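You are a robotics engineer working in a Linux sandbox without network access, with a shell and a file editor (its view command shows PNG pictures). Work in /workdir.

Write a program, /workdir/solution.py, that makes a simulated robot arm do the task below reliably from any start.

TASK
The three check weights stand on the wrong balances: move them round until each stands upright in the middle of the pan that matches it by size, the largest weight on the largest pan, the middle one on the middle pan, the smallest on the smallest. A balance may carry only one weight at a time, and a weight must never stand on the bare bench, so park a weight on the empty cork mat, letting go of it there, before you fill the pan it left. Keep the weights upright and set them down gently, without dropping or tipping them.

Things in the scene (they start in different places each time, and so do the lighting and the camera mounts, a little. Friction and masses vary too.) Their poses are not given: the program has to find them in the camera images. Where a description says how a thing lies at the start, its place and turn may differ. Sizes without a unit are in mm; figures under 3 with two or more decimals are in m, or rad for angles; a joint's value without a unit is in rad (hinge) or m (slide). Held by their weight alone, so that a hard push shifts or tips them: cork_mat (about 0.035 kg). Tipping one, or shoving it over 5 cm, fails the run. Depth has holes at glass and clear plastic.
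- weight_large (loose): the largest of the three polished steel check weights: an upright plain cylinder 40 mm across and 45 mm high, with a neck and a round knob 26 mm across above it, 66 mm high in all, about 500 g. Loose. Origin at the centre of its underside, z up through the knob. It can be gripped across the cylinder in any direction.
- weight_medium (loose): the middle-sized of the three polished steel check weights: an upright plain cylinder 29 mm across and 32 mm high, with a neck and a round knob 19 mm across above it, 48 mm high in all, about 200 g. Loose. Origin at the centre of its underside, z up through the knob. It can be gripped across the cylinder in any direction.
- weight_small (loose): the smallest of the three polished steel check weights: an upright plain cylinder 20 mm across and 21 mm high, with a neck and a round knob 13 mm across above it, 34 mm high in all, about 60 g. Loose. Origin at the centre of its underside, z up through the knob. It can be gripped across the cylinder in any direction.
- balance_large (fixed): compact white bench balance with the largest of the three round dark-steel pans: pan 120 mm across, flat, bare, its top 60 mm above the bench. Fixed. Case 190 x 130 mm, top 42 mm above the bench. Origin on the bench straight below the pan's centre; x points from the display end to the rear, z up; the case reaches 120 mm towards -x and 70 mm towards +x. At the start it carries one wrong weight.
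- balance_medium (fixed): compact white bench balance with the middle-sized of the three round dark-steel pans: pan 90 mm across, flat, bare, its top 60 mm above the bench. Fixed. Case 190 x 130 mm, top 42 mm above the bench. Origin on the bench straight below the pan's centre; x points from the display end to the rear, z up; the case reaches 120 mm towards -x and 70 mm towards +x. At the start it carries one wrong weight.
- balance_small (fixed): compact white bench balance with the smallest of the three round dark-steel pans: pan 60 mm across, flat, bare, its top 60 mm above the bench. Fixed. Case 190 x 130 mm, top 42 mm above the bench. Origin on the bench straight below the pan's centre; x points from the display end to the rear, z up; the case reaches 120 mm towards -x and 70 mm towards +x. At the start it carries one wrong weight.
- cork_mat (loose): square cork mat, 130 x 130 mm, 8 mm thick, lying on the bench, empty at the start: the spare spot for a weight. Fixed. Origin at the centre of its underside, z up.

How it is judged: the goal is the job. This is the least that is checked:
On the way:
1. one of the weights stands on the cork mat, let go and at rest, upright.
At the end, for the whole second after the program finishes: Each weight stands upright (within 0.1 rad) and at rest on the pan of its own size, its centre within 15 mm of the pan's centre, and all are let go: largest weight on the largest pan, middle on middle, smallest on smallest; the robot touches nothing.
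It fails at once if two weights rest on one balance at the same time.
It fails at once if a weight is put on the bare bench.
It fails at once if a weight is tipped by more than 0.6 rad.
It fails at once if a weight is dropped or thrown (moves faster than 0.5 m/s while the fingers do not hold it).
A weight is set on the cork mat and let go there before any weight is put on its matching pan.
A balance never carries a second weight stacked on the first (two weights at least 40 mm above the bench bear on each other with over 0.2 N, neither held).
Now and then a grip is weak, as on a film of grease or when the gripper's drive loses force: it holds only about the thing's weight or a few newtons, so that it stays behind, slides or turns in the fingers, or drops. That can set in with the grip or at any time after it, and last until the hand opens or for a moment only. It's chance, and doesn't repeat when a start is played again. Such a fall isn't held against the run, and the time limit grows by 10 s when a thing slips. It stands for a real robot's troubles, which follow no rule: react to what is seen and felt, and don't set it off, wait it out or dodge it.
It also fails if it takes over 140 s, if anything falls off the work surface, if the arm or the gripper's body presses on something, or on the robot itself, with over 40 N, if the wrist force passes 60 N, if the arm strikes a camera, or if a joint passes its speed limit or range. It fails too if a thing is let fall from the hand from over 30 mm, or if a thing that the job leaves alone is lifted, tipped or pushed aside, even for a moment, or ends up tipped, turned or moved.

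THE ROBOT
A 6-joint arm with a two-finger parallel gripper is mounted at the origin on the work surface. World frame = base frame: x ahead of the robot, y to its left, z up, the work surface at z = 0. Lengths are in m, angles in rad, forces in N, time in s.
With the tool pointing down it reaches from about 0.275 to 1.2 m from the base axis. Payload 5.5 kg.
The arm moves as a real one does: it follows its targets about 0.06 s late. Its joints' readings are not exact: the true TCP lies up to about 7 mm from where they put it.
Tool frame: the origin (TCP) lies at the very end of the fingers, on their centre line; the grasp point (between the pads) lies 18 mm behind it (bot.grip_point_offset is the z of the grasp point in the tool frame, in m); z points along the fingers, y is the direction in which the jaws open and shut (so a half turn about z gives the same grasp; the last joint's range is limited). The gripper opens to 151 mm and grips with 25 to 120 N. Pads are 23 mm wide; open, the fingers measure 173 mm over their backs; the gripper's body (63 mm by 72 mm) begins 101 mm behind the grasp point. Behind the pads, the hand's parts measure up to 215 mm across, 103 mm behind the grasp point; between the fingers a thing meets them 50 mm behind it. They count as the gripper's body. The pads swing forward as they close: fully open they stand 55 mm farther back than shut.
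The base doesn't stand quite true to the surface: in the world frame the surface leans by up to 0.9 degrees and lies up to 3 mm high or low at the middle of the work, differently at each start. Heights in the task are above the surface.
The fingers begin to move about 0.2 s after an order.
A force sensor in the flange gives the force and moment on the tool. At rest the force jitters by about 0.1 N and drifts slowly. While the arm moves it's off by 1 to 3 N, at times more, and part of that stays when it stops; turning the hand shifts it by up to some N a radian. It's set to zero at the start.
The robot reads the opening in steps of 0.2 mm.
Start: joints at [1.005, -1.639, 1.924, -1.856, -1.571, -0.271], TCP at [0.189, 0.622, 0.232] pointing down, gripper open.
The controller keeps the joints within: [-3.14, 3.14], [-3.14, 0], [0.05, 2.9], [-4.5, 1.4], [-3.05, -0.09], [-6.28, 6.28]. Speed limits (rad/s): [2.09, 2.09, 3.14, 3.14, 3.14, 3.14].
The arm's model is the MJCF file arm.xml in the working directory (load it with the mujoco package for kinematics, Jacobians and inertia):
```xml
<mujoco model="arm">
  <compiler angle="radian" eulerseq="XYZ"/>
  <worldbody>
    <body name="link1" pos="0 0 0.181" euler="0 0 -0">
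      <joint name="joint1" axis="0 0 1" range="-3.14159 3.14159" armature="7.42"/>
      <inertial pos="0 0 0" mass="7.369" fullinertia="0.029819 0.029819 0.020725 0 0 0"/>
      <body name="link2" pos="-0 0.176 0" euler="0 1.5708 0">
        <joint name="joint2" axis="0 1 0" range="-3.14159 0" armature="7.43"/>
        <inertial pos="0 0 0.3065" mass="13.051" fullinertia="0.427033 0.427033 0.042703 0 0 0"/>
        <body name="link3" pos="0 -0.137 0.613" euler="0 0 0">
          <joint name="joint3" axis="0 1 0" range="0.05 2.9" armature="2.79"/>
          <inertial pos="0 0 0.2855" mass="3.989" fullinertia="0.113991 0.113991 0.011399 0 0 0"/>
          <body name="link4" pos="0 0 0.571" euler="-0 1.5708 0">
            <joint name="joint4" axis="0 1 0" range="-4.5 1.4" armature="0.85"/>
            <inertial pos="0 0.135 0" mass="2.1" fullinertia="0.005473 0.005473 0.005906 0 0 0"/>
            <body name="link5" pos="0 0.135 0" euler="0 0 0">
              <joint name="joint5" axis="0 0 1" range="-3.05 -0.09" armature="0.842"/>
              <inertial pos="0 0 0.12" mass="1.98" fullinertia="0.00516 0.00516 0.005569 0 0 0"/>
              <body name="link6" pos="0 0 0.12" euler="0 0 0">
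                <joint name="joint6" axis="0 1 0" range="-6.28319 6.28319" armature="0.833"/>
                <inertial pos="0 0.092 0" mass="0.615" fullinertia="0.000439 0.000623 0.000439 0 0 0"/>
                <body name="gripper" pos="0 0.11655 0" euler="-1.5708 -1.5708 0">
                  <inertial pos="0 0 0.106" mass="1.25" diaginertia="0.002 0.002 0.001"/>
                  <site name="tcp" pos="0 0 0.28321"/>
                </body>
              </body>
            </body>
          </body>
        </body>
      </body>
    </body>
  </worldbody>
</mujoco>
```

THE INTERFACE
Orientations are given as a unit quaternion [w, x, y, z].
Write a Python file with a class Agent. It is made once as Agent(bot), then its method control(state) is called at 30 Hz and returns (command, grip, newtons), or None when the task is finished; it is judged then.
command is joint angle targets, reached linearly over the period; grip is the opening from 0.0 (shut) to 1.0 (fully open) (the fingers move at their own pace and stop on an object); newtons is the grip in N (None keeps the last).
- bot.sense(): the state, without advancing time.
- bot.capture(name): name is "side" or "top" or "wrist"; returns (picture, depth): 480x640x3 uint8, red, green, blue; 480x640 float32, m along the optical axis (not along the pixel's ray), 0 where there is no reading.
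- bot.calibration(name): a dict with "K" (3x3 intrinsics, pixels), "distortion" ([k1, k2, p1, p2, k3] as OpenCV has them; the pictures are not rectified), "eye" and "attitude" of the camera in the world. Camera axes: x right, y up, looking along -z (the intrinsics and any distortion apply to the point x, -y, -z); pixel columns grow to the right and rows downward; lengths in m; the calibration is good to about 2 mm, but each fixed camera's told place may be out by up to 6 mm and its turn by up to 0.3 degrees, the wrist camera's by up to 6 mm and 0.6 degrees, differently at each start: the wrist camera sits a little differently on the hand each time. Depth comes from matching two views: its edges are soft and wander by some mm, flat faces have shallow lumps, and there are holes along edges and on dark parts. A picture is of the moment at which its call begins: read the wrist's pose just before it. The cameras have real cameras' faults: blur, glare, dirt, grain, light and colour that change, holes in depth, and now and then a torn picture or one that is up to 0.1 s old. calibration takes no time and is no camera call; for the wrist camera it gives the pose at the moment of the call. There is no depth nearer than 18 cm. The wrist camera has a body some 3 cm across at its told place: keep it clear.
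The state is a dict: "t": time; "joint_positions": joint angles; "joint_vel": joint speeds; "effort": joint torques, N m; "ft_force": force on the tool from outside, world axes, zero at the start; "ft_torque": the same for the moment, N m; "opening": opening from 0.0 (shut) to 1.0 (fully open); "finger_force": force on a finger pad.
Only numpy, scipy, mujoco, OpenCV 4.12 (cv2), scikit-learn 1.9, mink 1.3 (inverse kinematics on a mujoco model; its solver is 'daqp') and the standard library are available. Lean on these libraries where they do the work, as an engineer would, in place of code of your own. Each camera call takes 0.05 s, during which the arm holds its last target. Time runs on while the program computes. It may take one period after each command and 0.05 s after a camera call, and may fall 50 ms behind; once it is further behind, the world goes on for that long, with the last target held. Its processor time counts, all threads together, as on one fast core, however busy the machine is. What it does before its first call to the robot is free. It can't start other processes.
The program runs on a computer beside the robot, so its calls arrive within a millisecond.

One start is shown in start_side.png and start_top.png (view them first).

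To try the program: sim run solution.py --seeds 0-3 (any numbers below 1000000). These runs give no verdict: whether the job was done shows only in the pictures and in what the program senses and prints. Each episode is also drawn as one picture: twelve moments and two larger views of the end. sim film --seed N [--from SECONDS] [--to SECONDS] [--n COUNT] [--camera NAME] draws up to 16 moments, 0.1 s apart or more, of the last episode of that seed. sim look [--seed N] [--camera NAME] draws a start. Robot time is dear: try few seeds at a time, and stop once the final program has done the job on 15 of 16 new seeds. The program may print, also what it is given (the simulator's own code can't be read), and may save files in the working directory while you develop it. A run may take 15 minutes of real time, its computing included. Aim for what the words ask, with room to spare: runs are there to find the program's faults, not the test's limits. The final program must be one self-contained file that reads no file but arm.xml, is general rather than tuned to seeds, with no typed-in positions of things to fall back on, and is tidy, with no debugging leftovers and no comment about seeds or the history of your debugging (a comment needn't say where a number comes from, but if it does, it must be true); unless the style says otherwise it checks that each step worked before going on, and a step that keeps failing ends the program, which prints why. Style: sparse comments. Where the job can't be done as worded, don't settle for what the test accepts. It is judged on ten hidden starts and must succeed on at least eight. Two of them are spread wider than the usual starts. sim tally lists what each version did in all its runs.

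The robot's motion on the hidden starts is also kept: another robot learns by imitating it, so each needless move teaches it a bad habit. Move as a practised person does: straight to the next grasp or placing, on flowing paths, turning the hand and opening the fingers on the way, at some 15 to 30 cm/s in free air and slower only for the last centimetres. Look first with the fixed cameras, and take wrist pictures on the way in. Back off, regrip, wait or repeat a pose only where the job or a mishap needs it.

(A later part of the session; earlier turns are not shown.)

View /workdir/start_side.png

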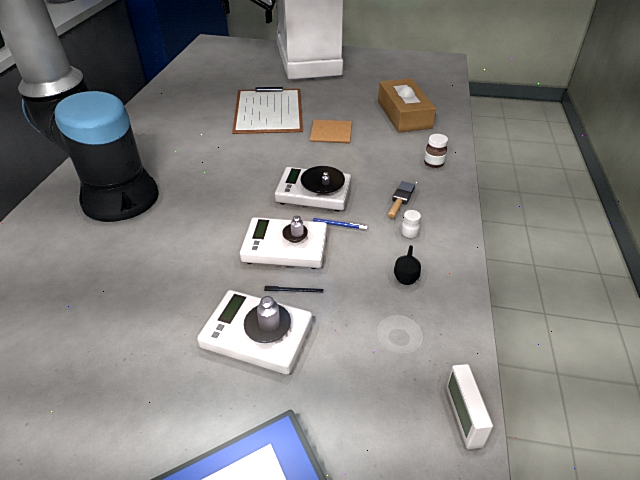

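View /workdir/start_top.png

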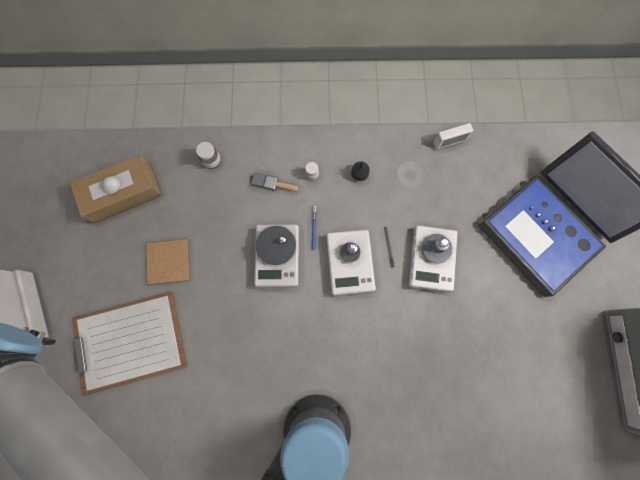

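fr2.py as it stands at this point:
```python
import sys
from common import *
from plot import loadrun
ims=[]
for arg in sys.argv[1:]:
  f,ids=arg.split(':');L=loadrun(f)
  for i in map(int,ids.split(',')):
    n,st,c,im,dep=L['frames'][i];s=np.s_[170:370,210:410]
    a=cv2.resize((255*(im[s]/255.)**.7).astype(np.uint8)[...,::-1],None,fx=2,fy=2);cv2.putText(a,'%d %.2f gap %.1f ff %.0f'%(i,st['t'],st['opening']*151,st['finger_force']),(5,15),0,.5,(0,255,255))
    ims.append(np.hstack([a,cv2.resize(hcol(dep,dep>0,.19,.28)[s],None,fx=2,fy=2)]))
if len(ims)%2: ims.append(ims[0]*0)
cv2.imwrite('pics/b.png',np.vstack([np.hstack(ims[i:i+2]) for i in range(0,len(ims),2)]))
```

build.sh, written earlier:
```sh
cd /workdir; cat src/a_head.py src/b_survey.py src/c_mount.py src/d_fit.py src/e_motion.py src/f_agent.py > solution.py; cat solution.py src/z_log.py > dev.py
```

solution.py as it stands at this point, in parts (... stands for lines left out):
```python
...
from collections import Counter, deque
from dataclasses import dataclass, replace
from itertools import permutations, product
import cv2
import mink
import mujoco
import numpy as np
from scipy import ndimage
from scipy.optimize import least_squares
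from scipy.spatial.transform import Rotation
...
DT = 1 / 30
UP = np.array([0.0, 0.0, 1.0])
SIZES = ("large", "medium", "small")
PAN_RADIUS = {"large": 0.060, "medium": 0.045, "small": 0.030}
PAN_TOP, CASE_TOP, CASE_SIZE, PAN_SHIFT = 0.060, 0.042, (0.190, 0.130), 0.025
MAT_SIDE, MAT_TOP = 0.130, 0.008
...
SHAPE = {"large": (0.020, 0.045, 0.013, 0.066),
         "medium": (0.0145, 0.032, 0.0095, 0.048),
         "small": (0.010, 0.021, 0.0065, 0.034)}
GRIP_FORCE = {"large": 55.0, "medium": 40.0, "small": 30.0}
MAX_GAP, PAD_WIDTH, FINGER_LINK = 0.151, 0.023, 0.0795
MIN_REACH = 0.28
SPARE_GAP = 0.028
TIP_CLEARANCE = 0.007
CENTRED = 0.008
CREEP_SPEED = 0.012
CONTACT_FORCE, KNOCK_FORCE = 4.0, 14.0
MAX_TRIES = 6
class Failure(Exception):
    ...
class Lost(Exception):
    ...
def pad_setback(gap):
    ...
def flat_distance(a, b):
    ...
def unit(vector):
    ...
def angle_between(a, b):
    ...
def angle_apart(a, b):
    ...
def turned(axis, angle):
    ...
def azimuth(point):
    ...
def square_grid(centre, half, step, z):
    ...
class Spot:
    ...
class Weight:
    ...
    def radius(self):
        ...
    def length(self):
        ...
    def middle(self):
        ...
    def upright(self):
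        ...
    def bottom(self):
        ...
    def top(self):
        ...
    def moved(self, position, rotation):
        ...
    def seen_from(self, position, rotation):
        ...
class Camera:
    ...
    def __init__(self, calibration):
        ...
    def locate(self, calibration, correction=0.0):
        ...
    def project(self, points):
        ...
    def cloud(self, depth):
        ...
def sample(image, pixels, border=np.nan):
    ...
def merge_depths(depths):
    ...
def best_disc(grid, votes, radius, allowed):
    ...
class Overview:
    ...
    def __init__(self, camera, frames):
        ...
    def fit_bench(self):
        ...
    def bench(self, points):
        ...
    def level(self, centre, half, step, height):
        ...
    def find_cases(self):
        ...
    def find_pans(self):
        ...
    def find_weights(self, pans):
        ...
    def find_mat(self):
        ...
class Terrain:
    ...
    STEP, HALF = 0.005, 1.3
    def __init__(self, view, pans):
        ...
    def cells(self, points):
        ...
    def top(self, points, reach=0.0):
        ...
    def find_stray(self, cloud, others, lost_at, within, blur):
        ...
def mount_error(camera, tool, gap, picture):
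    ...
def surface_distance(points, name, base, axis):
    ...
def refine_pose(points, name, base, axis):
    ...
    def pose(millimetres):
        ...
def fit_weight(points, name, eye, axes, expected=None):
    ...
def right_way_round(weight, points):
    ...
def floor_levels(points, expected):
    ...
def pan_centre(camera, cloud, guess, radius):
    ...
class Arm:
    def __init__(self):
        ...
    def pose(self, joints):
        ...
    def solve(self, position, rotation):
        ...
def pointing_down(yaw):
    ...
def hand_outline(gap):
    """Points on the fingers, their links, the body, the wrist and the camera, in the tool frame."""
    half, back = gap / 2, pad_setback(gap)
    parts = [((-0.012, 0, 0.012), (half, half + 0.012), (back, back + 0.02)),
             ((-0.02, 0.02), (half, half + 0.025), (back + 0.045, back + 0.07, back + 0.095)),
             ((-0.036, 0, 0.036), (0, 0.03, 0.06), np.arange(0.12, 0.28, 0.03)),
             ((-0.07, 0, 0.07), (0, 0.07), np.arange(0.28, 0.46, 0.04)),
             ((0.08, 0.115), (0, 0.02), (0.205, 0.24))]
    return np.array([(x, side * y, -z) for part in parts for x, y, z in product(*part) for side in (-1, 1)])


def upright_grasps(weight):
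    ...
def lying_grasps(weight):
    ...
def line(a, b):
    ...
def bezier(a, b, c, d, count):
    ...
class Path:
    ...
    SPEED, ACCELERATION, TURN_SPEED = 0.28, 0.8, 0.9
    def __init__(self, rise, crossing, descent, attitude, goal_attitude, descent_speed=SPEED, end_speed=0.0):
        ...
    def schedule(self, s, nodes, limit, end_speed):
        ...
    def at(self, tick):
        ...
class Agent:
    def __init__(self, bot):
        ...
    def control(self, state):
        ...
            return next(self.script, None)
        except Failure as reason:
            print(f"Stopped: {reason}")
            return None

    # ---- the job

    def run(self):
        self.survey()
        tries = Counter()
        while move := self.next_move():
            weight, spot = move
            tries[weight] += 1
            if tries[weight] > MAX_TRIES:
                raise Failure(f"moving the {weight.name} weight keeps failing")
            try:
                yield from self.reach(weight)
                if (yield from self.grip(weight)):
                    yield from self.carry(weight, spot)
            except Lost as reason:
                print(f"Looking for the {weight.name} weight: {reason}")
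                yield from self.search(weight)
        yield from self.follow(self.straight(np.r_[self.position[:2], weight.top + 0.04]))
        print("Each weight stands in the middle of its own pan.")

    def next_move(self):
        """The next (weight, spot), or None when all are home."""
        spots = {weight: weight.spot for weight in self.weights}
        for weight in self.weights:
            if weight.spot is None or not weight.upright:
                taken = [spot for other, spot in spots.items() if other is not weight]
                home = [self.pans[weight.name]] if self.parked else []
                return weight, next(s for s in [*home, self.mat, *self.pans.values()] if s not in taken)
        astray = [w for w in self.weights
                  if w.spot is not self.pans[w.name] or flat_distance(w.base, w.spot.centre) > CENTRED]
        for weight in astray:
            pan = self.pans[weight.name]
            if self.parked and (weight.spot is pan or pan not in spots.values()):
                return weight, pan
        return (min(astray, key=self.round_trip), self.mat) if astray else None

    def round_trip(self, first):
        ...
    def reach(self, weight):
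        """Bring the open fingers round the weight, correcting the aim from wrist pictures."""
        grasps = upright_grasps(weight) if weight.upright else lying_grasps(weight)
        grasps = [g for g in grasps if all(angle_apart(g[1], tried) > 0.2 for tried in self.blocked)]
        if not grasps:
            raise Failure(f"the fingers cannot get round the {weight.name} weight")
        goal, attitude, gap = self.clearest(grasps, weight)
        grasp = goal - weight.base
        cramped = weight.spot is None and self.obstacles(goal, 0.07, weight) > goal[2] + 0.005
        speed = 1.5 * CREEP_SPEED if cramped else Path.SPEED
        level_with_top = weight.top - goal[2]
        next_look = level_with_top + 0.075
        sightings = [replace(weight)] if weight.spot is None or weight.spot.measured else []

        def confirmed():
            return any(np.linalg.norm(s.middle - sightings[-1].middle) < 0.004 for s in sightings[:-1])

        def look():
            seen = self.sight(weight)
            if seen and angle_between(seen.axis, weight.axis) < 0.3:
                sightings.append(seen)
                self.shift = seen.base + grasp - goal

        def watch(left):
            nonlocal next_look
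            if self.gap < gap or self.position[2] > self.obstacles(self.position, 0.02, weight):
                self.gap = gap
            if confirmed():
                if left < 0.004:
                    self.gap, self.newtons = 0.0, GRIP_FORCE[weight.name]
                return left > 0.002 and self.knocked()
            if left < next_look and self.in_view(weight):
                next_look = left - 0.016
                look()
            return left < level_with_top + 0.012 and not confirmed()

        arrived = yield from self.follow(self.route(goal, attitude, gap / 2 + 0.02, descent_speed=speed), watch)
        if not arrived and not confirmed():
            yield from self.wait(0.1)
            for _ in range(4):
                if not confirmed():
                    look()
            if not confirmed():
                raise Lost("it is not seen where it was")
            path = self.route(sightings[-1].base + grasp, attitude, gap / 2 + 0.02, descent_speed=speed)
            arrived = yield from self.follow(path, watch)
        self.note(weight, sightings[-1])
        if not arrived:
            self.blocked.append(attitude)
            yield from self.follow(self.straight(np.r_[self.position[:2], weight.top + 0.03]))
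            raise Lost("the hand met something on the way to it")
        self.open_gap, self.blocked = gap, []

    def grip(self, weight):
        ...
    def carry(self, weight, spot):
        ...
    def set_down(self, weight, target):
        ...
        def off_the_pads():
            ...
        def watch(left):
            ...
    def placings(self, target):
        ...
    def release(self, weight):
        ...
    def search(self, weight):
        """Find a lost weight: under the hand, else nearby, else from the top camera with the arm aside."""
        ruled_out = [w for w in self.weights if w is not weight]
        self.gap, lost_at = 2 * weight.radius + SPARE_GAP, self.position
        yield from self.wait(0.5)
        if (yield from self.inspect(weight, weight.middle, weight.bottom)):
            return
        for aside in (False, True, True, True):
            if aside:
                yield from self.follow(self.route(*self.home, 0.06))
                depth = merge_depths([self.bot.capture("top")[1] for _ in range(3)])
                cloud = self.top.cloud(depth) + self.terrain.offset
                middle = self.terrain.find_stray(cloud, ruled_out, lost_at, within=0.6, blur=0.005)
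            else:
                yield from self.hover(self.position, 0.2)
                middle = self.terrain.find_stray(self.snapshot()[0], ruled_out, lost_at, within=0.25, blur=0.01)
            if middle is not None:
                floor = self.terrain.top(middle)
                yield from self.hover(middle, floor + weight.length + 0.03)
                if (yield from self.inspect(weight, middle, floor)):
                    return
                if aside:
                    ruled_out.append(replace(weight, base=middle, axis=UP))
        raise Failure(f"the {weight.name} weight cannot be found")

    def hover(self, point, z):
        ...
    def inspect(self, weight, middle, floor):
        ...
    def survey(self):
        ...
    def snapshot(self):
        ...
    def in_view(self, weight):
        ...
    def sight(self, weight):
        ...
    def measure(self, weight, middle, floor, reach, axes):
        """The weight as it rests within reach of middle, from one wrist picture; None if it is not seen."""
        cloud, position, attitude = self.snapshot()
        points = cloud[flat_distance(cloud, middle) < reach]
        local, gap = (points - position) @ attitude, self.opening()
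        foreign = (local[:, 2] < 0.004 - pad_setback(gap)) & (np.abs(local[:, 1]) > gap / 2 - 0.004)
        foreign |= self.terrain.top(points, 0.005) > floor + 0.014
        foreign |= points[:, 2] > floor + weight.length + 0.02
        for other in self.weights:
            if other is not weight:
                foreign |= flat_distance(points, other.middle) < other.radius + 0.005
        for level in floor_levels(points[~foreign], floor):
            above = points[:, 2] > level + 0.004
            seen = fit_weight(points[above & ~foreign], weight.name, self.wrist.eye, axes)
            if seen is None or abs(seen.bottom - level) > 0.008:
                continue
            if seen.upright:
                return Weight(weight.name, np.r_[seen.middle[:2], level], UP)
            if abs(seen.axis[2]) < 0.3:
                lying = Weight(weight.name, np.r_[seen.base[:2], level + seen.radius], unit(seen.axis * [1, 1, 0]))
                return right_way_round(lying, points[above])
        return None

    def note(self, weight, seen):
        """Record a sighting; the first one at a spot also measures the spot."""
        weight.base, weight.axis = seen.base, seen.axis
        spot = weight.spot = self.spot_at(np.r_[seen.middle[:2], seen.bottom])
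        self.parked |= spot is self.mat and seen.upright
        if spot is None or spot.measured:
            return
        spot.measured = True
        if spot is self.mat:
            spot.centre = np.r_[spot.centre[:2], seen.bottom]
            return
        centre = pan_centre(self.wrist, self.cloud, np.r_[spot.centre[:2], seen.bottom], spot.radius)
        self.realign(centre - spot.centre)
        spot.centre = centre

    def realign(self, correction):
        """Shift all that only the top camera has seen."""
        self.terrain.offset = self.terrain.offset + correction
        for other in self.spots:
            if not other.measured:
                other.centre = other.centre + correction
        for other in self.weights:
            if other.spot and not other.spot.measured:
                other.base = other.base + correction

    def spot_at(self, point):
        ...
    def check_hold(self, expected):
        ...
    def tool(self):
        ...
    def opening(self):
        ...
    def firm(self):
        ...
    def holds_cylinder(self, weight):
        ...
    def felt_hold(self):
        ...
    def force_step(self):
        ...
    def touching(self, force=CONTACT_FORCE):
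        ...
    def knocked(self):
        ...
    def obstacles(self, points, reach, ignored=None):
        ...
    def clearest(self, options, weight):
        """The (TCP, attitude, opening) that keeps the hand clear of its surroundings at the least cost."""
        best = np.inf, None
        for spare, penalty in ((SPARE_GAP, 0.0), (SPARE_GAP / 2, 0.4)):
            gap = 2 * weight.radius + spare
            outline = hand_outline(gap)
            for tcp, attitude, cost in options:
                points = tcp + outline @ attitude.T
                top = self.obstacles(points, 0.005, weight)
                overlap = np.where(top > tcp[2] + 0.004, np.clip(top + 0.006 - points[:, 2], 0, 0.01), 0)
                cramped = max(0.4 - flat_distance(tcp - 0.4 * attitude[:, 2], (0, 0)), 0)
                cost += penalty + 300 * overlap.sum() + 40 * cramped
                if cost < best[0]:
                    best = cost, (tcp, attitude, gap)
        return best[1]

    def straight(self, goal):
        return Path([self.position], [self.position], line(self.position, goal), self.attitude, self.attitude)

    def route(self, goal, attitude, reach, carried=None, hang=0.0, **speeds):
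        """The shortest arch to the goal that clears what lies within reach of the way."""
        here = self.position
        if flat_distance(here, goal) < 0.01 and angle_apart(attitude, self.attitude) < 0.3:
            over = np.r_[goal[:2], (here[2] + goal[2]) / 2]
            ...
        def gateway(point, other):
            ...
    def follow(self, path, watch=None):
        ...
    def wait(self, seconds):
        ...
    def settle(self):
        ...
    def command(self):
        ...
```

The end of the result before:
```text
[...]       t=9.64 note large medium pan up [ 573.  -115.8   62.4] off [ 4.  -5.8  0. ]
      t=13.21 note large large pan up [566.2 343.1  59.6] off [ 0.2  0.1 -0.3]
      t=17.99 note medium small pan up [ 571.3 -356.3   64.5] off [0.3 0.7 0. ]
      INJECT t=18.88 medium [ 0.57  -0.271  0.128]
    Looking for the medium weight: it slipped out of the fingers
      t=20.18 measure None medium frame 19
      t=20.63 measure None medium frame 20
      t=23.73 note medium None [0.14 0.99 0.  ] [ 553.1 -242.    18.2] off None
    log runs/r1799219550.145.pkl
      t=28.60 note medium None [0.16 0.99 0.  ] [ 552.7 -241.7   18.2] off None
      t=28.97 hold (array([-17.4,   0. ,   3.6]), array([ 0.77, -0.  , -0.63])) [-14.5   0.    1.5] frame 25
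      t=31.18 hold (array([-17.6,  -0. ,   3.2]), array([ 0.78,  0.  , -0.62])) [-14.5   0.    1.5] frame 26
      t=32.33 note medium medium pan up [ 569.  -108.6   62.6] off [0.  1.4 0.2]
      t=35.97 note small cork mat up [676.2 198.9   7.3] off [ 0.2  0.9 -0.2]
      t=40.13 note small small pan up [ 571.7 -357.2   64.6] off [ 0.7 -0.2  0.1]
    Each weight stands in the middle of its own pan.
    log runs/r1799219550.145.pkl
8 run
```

```bash
cd /workdir; python fr2.py runs/r1799219529.252.pkl:13,14,16,18,19,20,30 runs/r1799219532.304.pkl:21,22,25;  python - <<'E'
import pickle
L=pickle.load(open('/workdir/runs/r1799219529.252.pkl','rb'))
for s,c in L['states']:
    if 25.6<s['t']<26.8: print('%.2f gap %.1f ff %.1f'%(s['t'],s['opening']*151,s['finger_force']),s['ft_force'].round(1),c and round(c[1],2))
E
```

View /workdir/pics/b.png

```text
25.62 gap 26.0 ff 40.5 [ 0.  -0.1 -2.4] 0.0
25.71 gap 26.0 ff 40.6 [-1.2  2.6 -1.8] 0.0
25.74 gap 26.0 ff 40.5 [1.5 1.1 0.5] 0.0
25.77 gap 26.0 ff 40.5 [ 0.9  0.1 -0.5] 0.0
25.81 gap 26.0 ff 40.5 [ 0.5  0.8 -1.3] 0.0
25.84 gap 26.0 ff 40.5 [ 0.4  0.8 -2.2] 0.0
25.88 gap 26.0 ff 40.5 [ 0.3  0.5 -2.3] 0.0
25.91 gap 26.0 ff 40.5 [ 0.5  0.5 -2.5] 0.0
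25.94 gap 26.0 ff 40.5 [ 1.   0.9 -2.5] 0.0
25.98 gap 26.0 ff 40.5 [ 0.7  0.6 -2. ] 0.0
26.01 gap 26.0 ff 44.1 [ 1.5  2.8 40.8] 0.0
26.04 gap 26.0 ff 43.8 [ 1.5  5.8 40.3] 0.0
26.07 gap 26.0 ff 41.6 [-0.1  2.4 12.5] 0.0
26.11 gap 26.0 ff 41.3 [-0.4  1.7  7.8] 0.0
26.24 gap 26.0 ff 41.3 [0.3 2.  6.8] 0.0
26.27 gap 26.0 ff 40.9 [0.3 1.4 3.1] 0.0
26.31 gap 26.0 ff 40.9 [0.1 1.5 2.2] 0.0
26.44 gap 26.0 ff 40.9 [0.5 1.1 4. ] 0.0
26.48 gap 26.0 ff 41.6 [ 1.4  1.6 11.7] 0.0
26.51 gap 26.0 ff 42.5 [ 2.7  3.1 23.7] 0.0
26.54 gap 26.0 ff 42.8 [ 2.7  3.4 25.8] 0.0
26.57 gap 26.0 ff 41.3 [2.6 2.6 7.4] 0.0
26.61 gap 26.0 ff 41.0 [1.  1.9 3.1] 0.0
26.74 gap 26.0 ff 41.3 [1.5 2.6 7.6] 0.0
26.77 gap 26.0 ff 41.9 [ 2.5  2.7 15.1] 0.0
```

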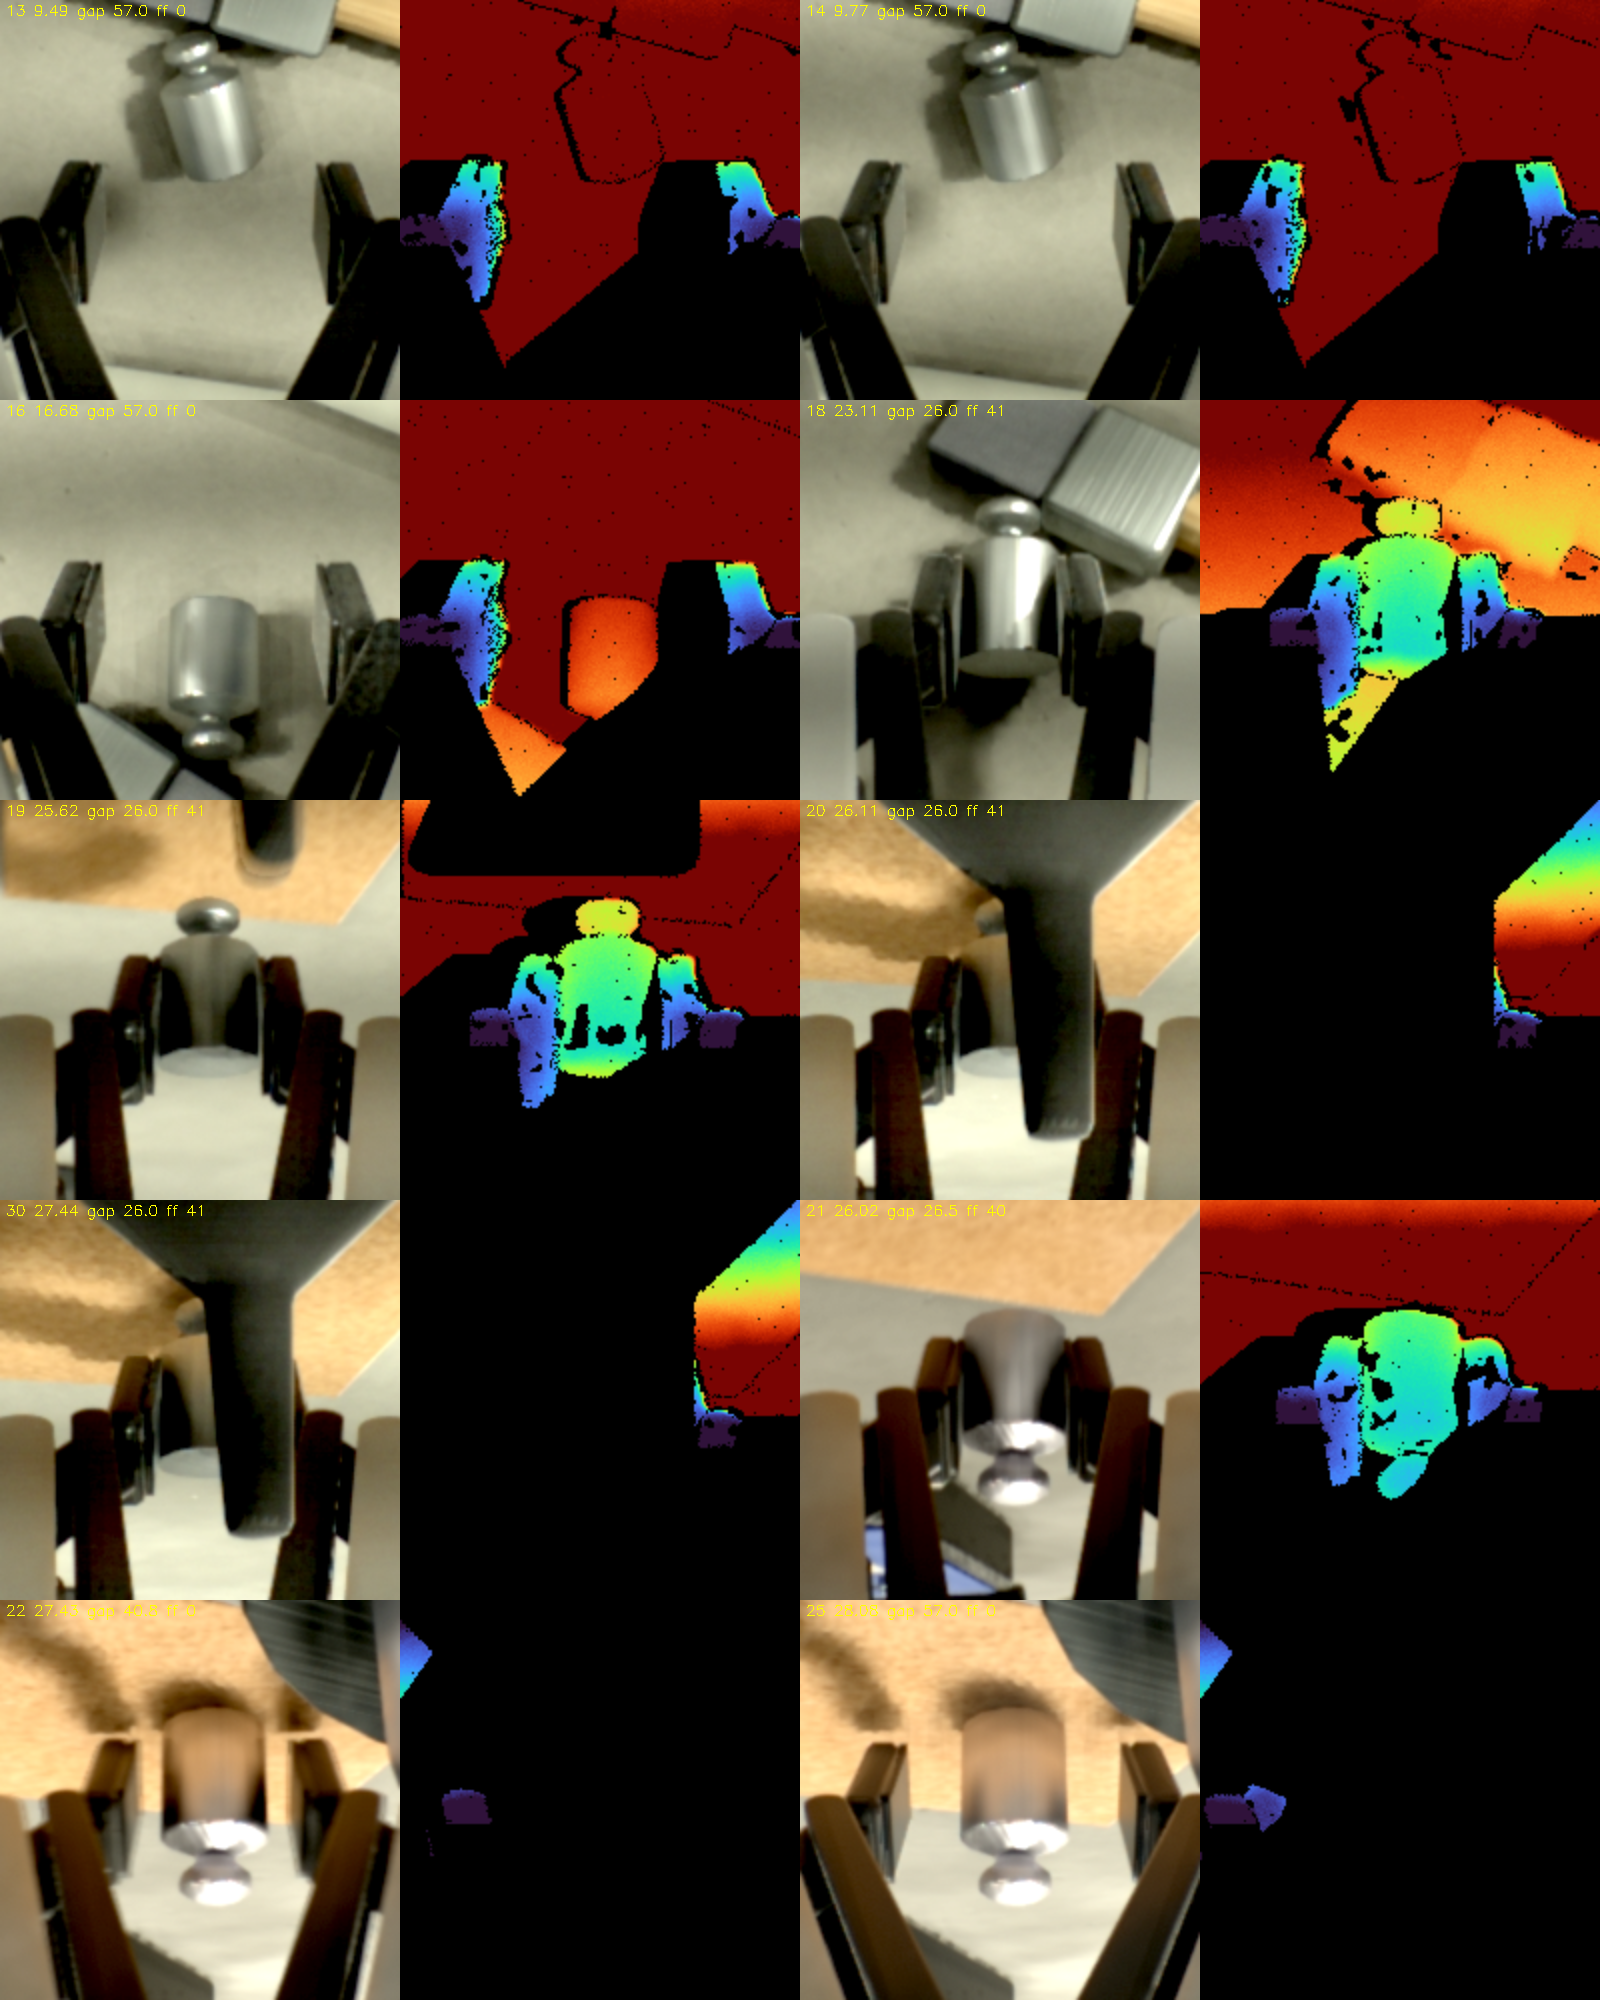

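```bash
cd /workdir; python - <<'E'
s=open('src/f_agent.py').read()
def rep(a,b):
    global s
    assert s.count(a)==1,(s.count(a),a); s=s.replace(a,b)
a=s.index("    def run(");b=s.index("        astray = [")
s=s[:a]+'''    def run(self):
        self.survey()
        tries, weight = Counter(), self.weights[0]
        while move := self.next_move(weight):
            weight, spot = move
            tries[weight] += 1
            if tries[weight] > MAX_TRIES:
                raise Failure(f"moving the {weight.name} weight keeps failing")
            try:
                if (yield from self.reach(weight)) and (yield from self.grip(weight)):
                    yield from self.carry(weight, spot)
            except Lost as reason:
                print(f"Looking for the {weight.name} weight: {reason}.")
                yield from self.search(weight)
        yield from self.withdraw(weight)
        print("Each weight stands in the middle of its own pan.")

    def next_move(self, last):
        """The next (weight, spot), or None when all are home; last is the weight just handled."""
        taken = [w.spot for w in self.weights if w is not last]
        if last.spot in (None, *taken) or not last.upright:
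            home = [self.pans[last.name]] if self.parked else []
            return last, next(s for s in (*home, self.mat, *self.pans.values()) if s not in taken)
'''+s[b:]
rep("pan not in spots.values())","pan not in (last.spot, *taken))")
rep('''correcting the aim from wrist pictures."""''','''aiming from wrist pictures; False if they are blocked."""''')
rep('''            yield from self.follow(self.straight(np.r_[self.position[:2], weight.top + 0.03]))
            raise Lost("the hand met something on the way to it")
        self.open_gap, self.blocked = gap, []
''','''            print(f"The hand met something on the way to the {weight.name} weight.")
            yield from self.withdraw(weight)
            return False
        self.open_gap, self.blocked = gap, []
        return True
''')
rep('''        yield from self.wait(0.5)
        if (yield''','''        yield from self.wait(0.5)
        if angle_between(self.attitude[:, 2], -UP) > 0.2:
            yield from self.hover(weight.middle, weight.top + 0.05)
        if (yield''')
rep("return right_way_round(lying, points[above])","return right_way_round(lying, points[above]) if len(axes) > 1 else lying")
rep('''    def straight(self, goal):
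        return Path([self.position], [self.position], line(self.position, goal), self.attitude, self.attitude)
''','''    def withdraw(self, weight):
        """Rise until the fingers are well above the weight."""
        above = np.r_[self.position[:2], max(self.position[2], weight.top + 0.04)]
        yield from self.follow(self.route(above, self.attitude, 0.0))
''')
rep("np.clip(top + 0.006 - points[:, 2], 0, 0.01), 0)","np.clip(top + margin - points[:, 2], 0, 0.01), 0)")
rep("            outline = hand_outline(gap)\n","            outline = hand_outline(gap)\n            margin = 0.005 - 0.12 * outline[:, 2]\n")
a=s.index("    def note(");b=s.index("    def realign(")
s=s[:a]+'''    def note(self, weight, seen):
        """Record a sighting, and measure the spot under it from the same picture."""
        weight.base, weight.axis = seen.base, seen.axis
        spot = weight.spot = self.spot_at(np.r_[seen.middle[:2], seen.bottom])
        if spot is None:
            return
        centre = np.r_[spot.centre[:2], seen.bottom]
        if spot is self.mat:
            self.parked |= seen.upright
        else:
            centre = pan_centre(self.wrist, self.cloud, centre, spot.radius)
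        correction, first_time = centre - spot.centre, not spot.measured
        spot.centre, spot.measured = centre, True
        if first_time and spot is not self.mat:
            self.realign(correction)

'''+s[b:]
open('src/f_agent.py','w').write(s)
s=open('src/e_motion.py').read()
rep("((0.08, 0.115), (0, 0.02), (0.205, 0.24))]","((0.08, 0.115), (0, 0.02, 0.04), (0.18, 0.21, 0.24)),\n             ((0.05,), (0, 0.02, 0.04), (0.11, 0.14))]")
rep("the wrist and the camera, in","the wrist, the camera and its view, in")
open('src/e_motion.py','w').write(s)
E
sh build.sh; mv runs/* old/
cat solution.py > surv.py; cat >> surv.py <<'E'
import pickle,time
_A=Agent
class Agent(_A):
    def run(s):
        F=[];cap=s.bot.capture;b=s.bot
        class B:
            sense=staticmethod(b.sense);calibration=staticmethod(b.calibration)
            def capture(_,n): st,c=b.sense(),b.calibration(n);r=cap(n);F.append((n,st,c,*r));return r
        s.bot=B()
        try: s.survey()
        finally: pickle.dump(dict(frames=F),open(f'surv/{time.time():.3f}.pkl','wb'))
        return
        yield
E
mkdir -p surv; sim run surv.py --seeds 100-135 | grep -v "peaks\|^seed.*ran ("
```

```text
36 run
```

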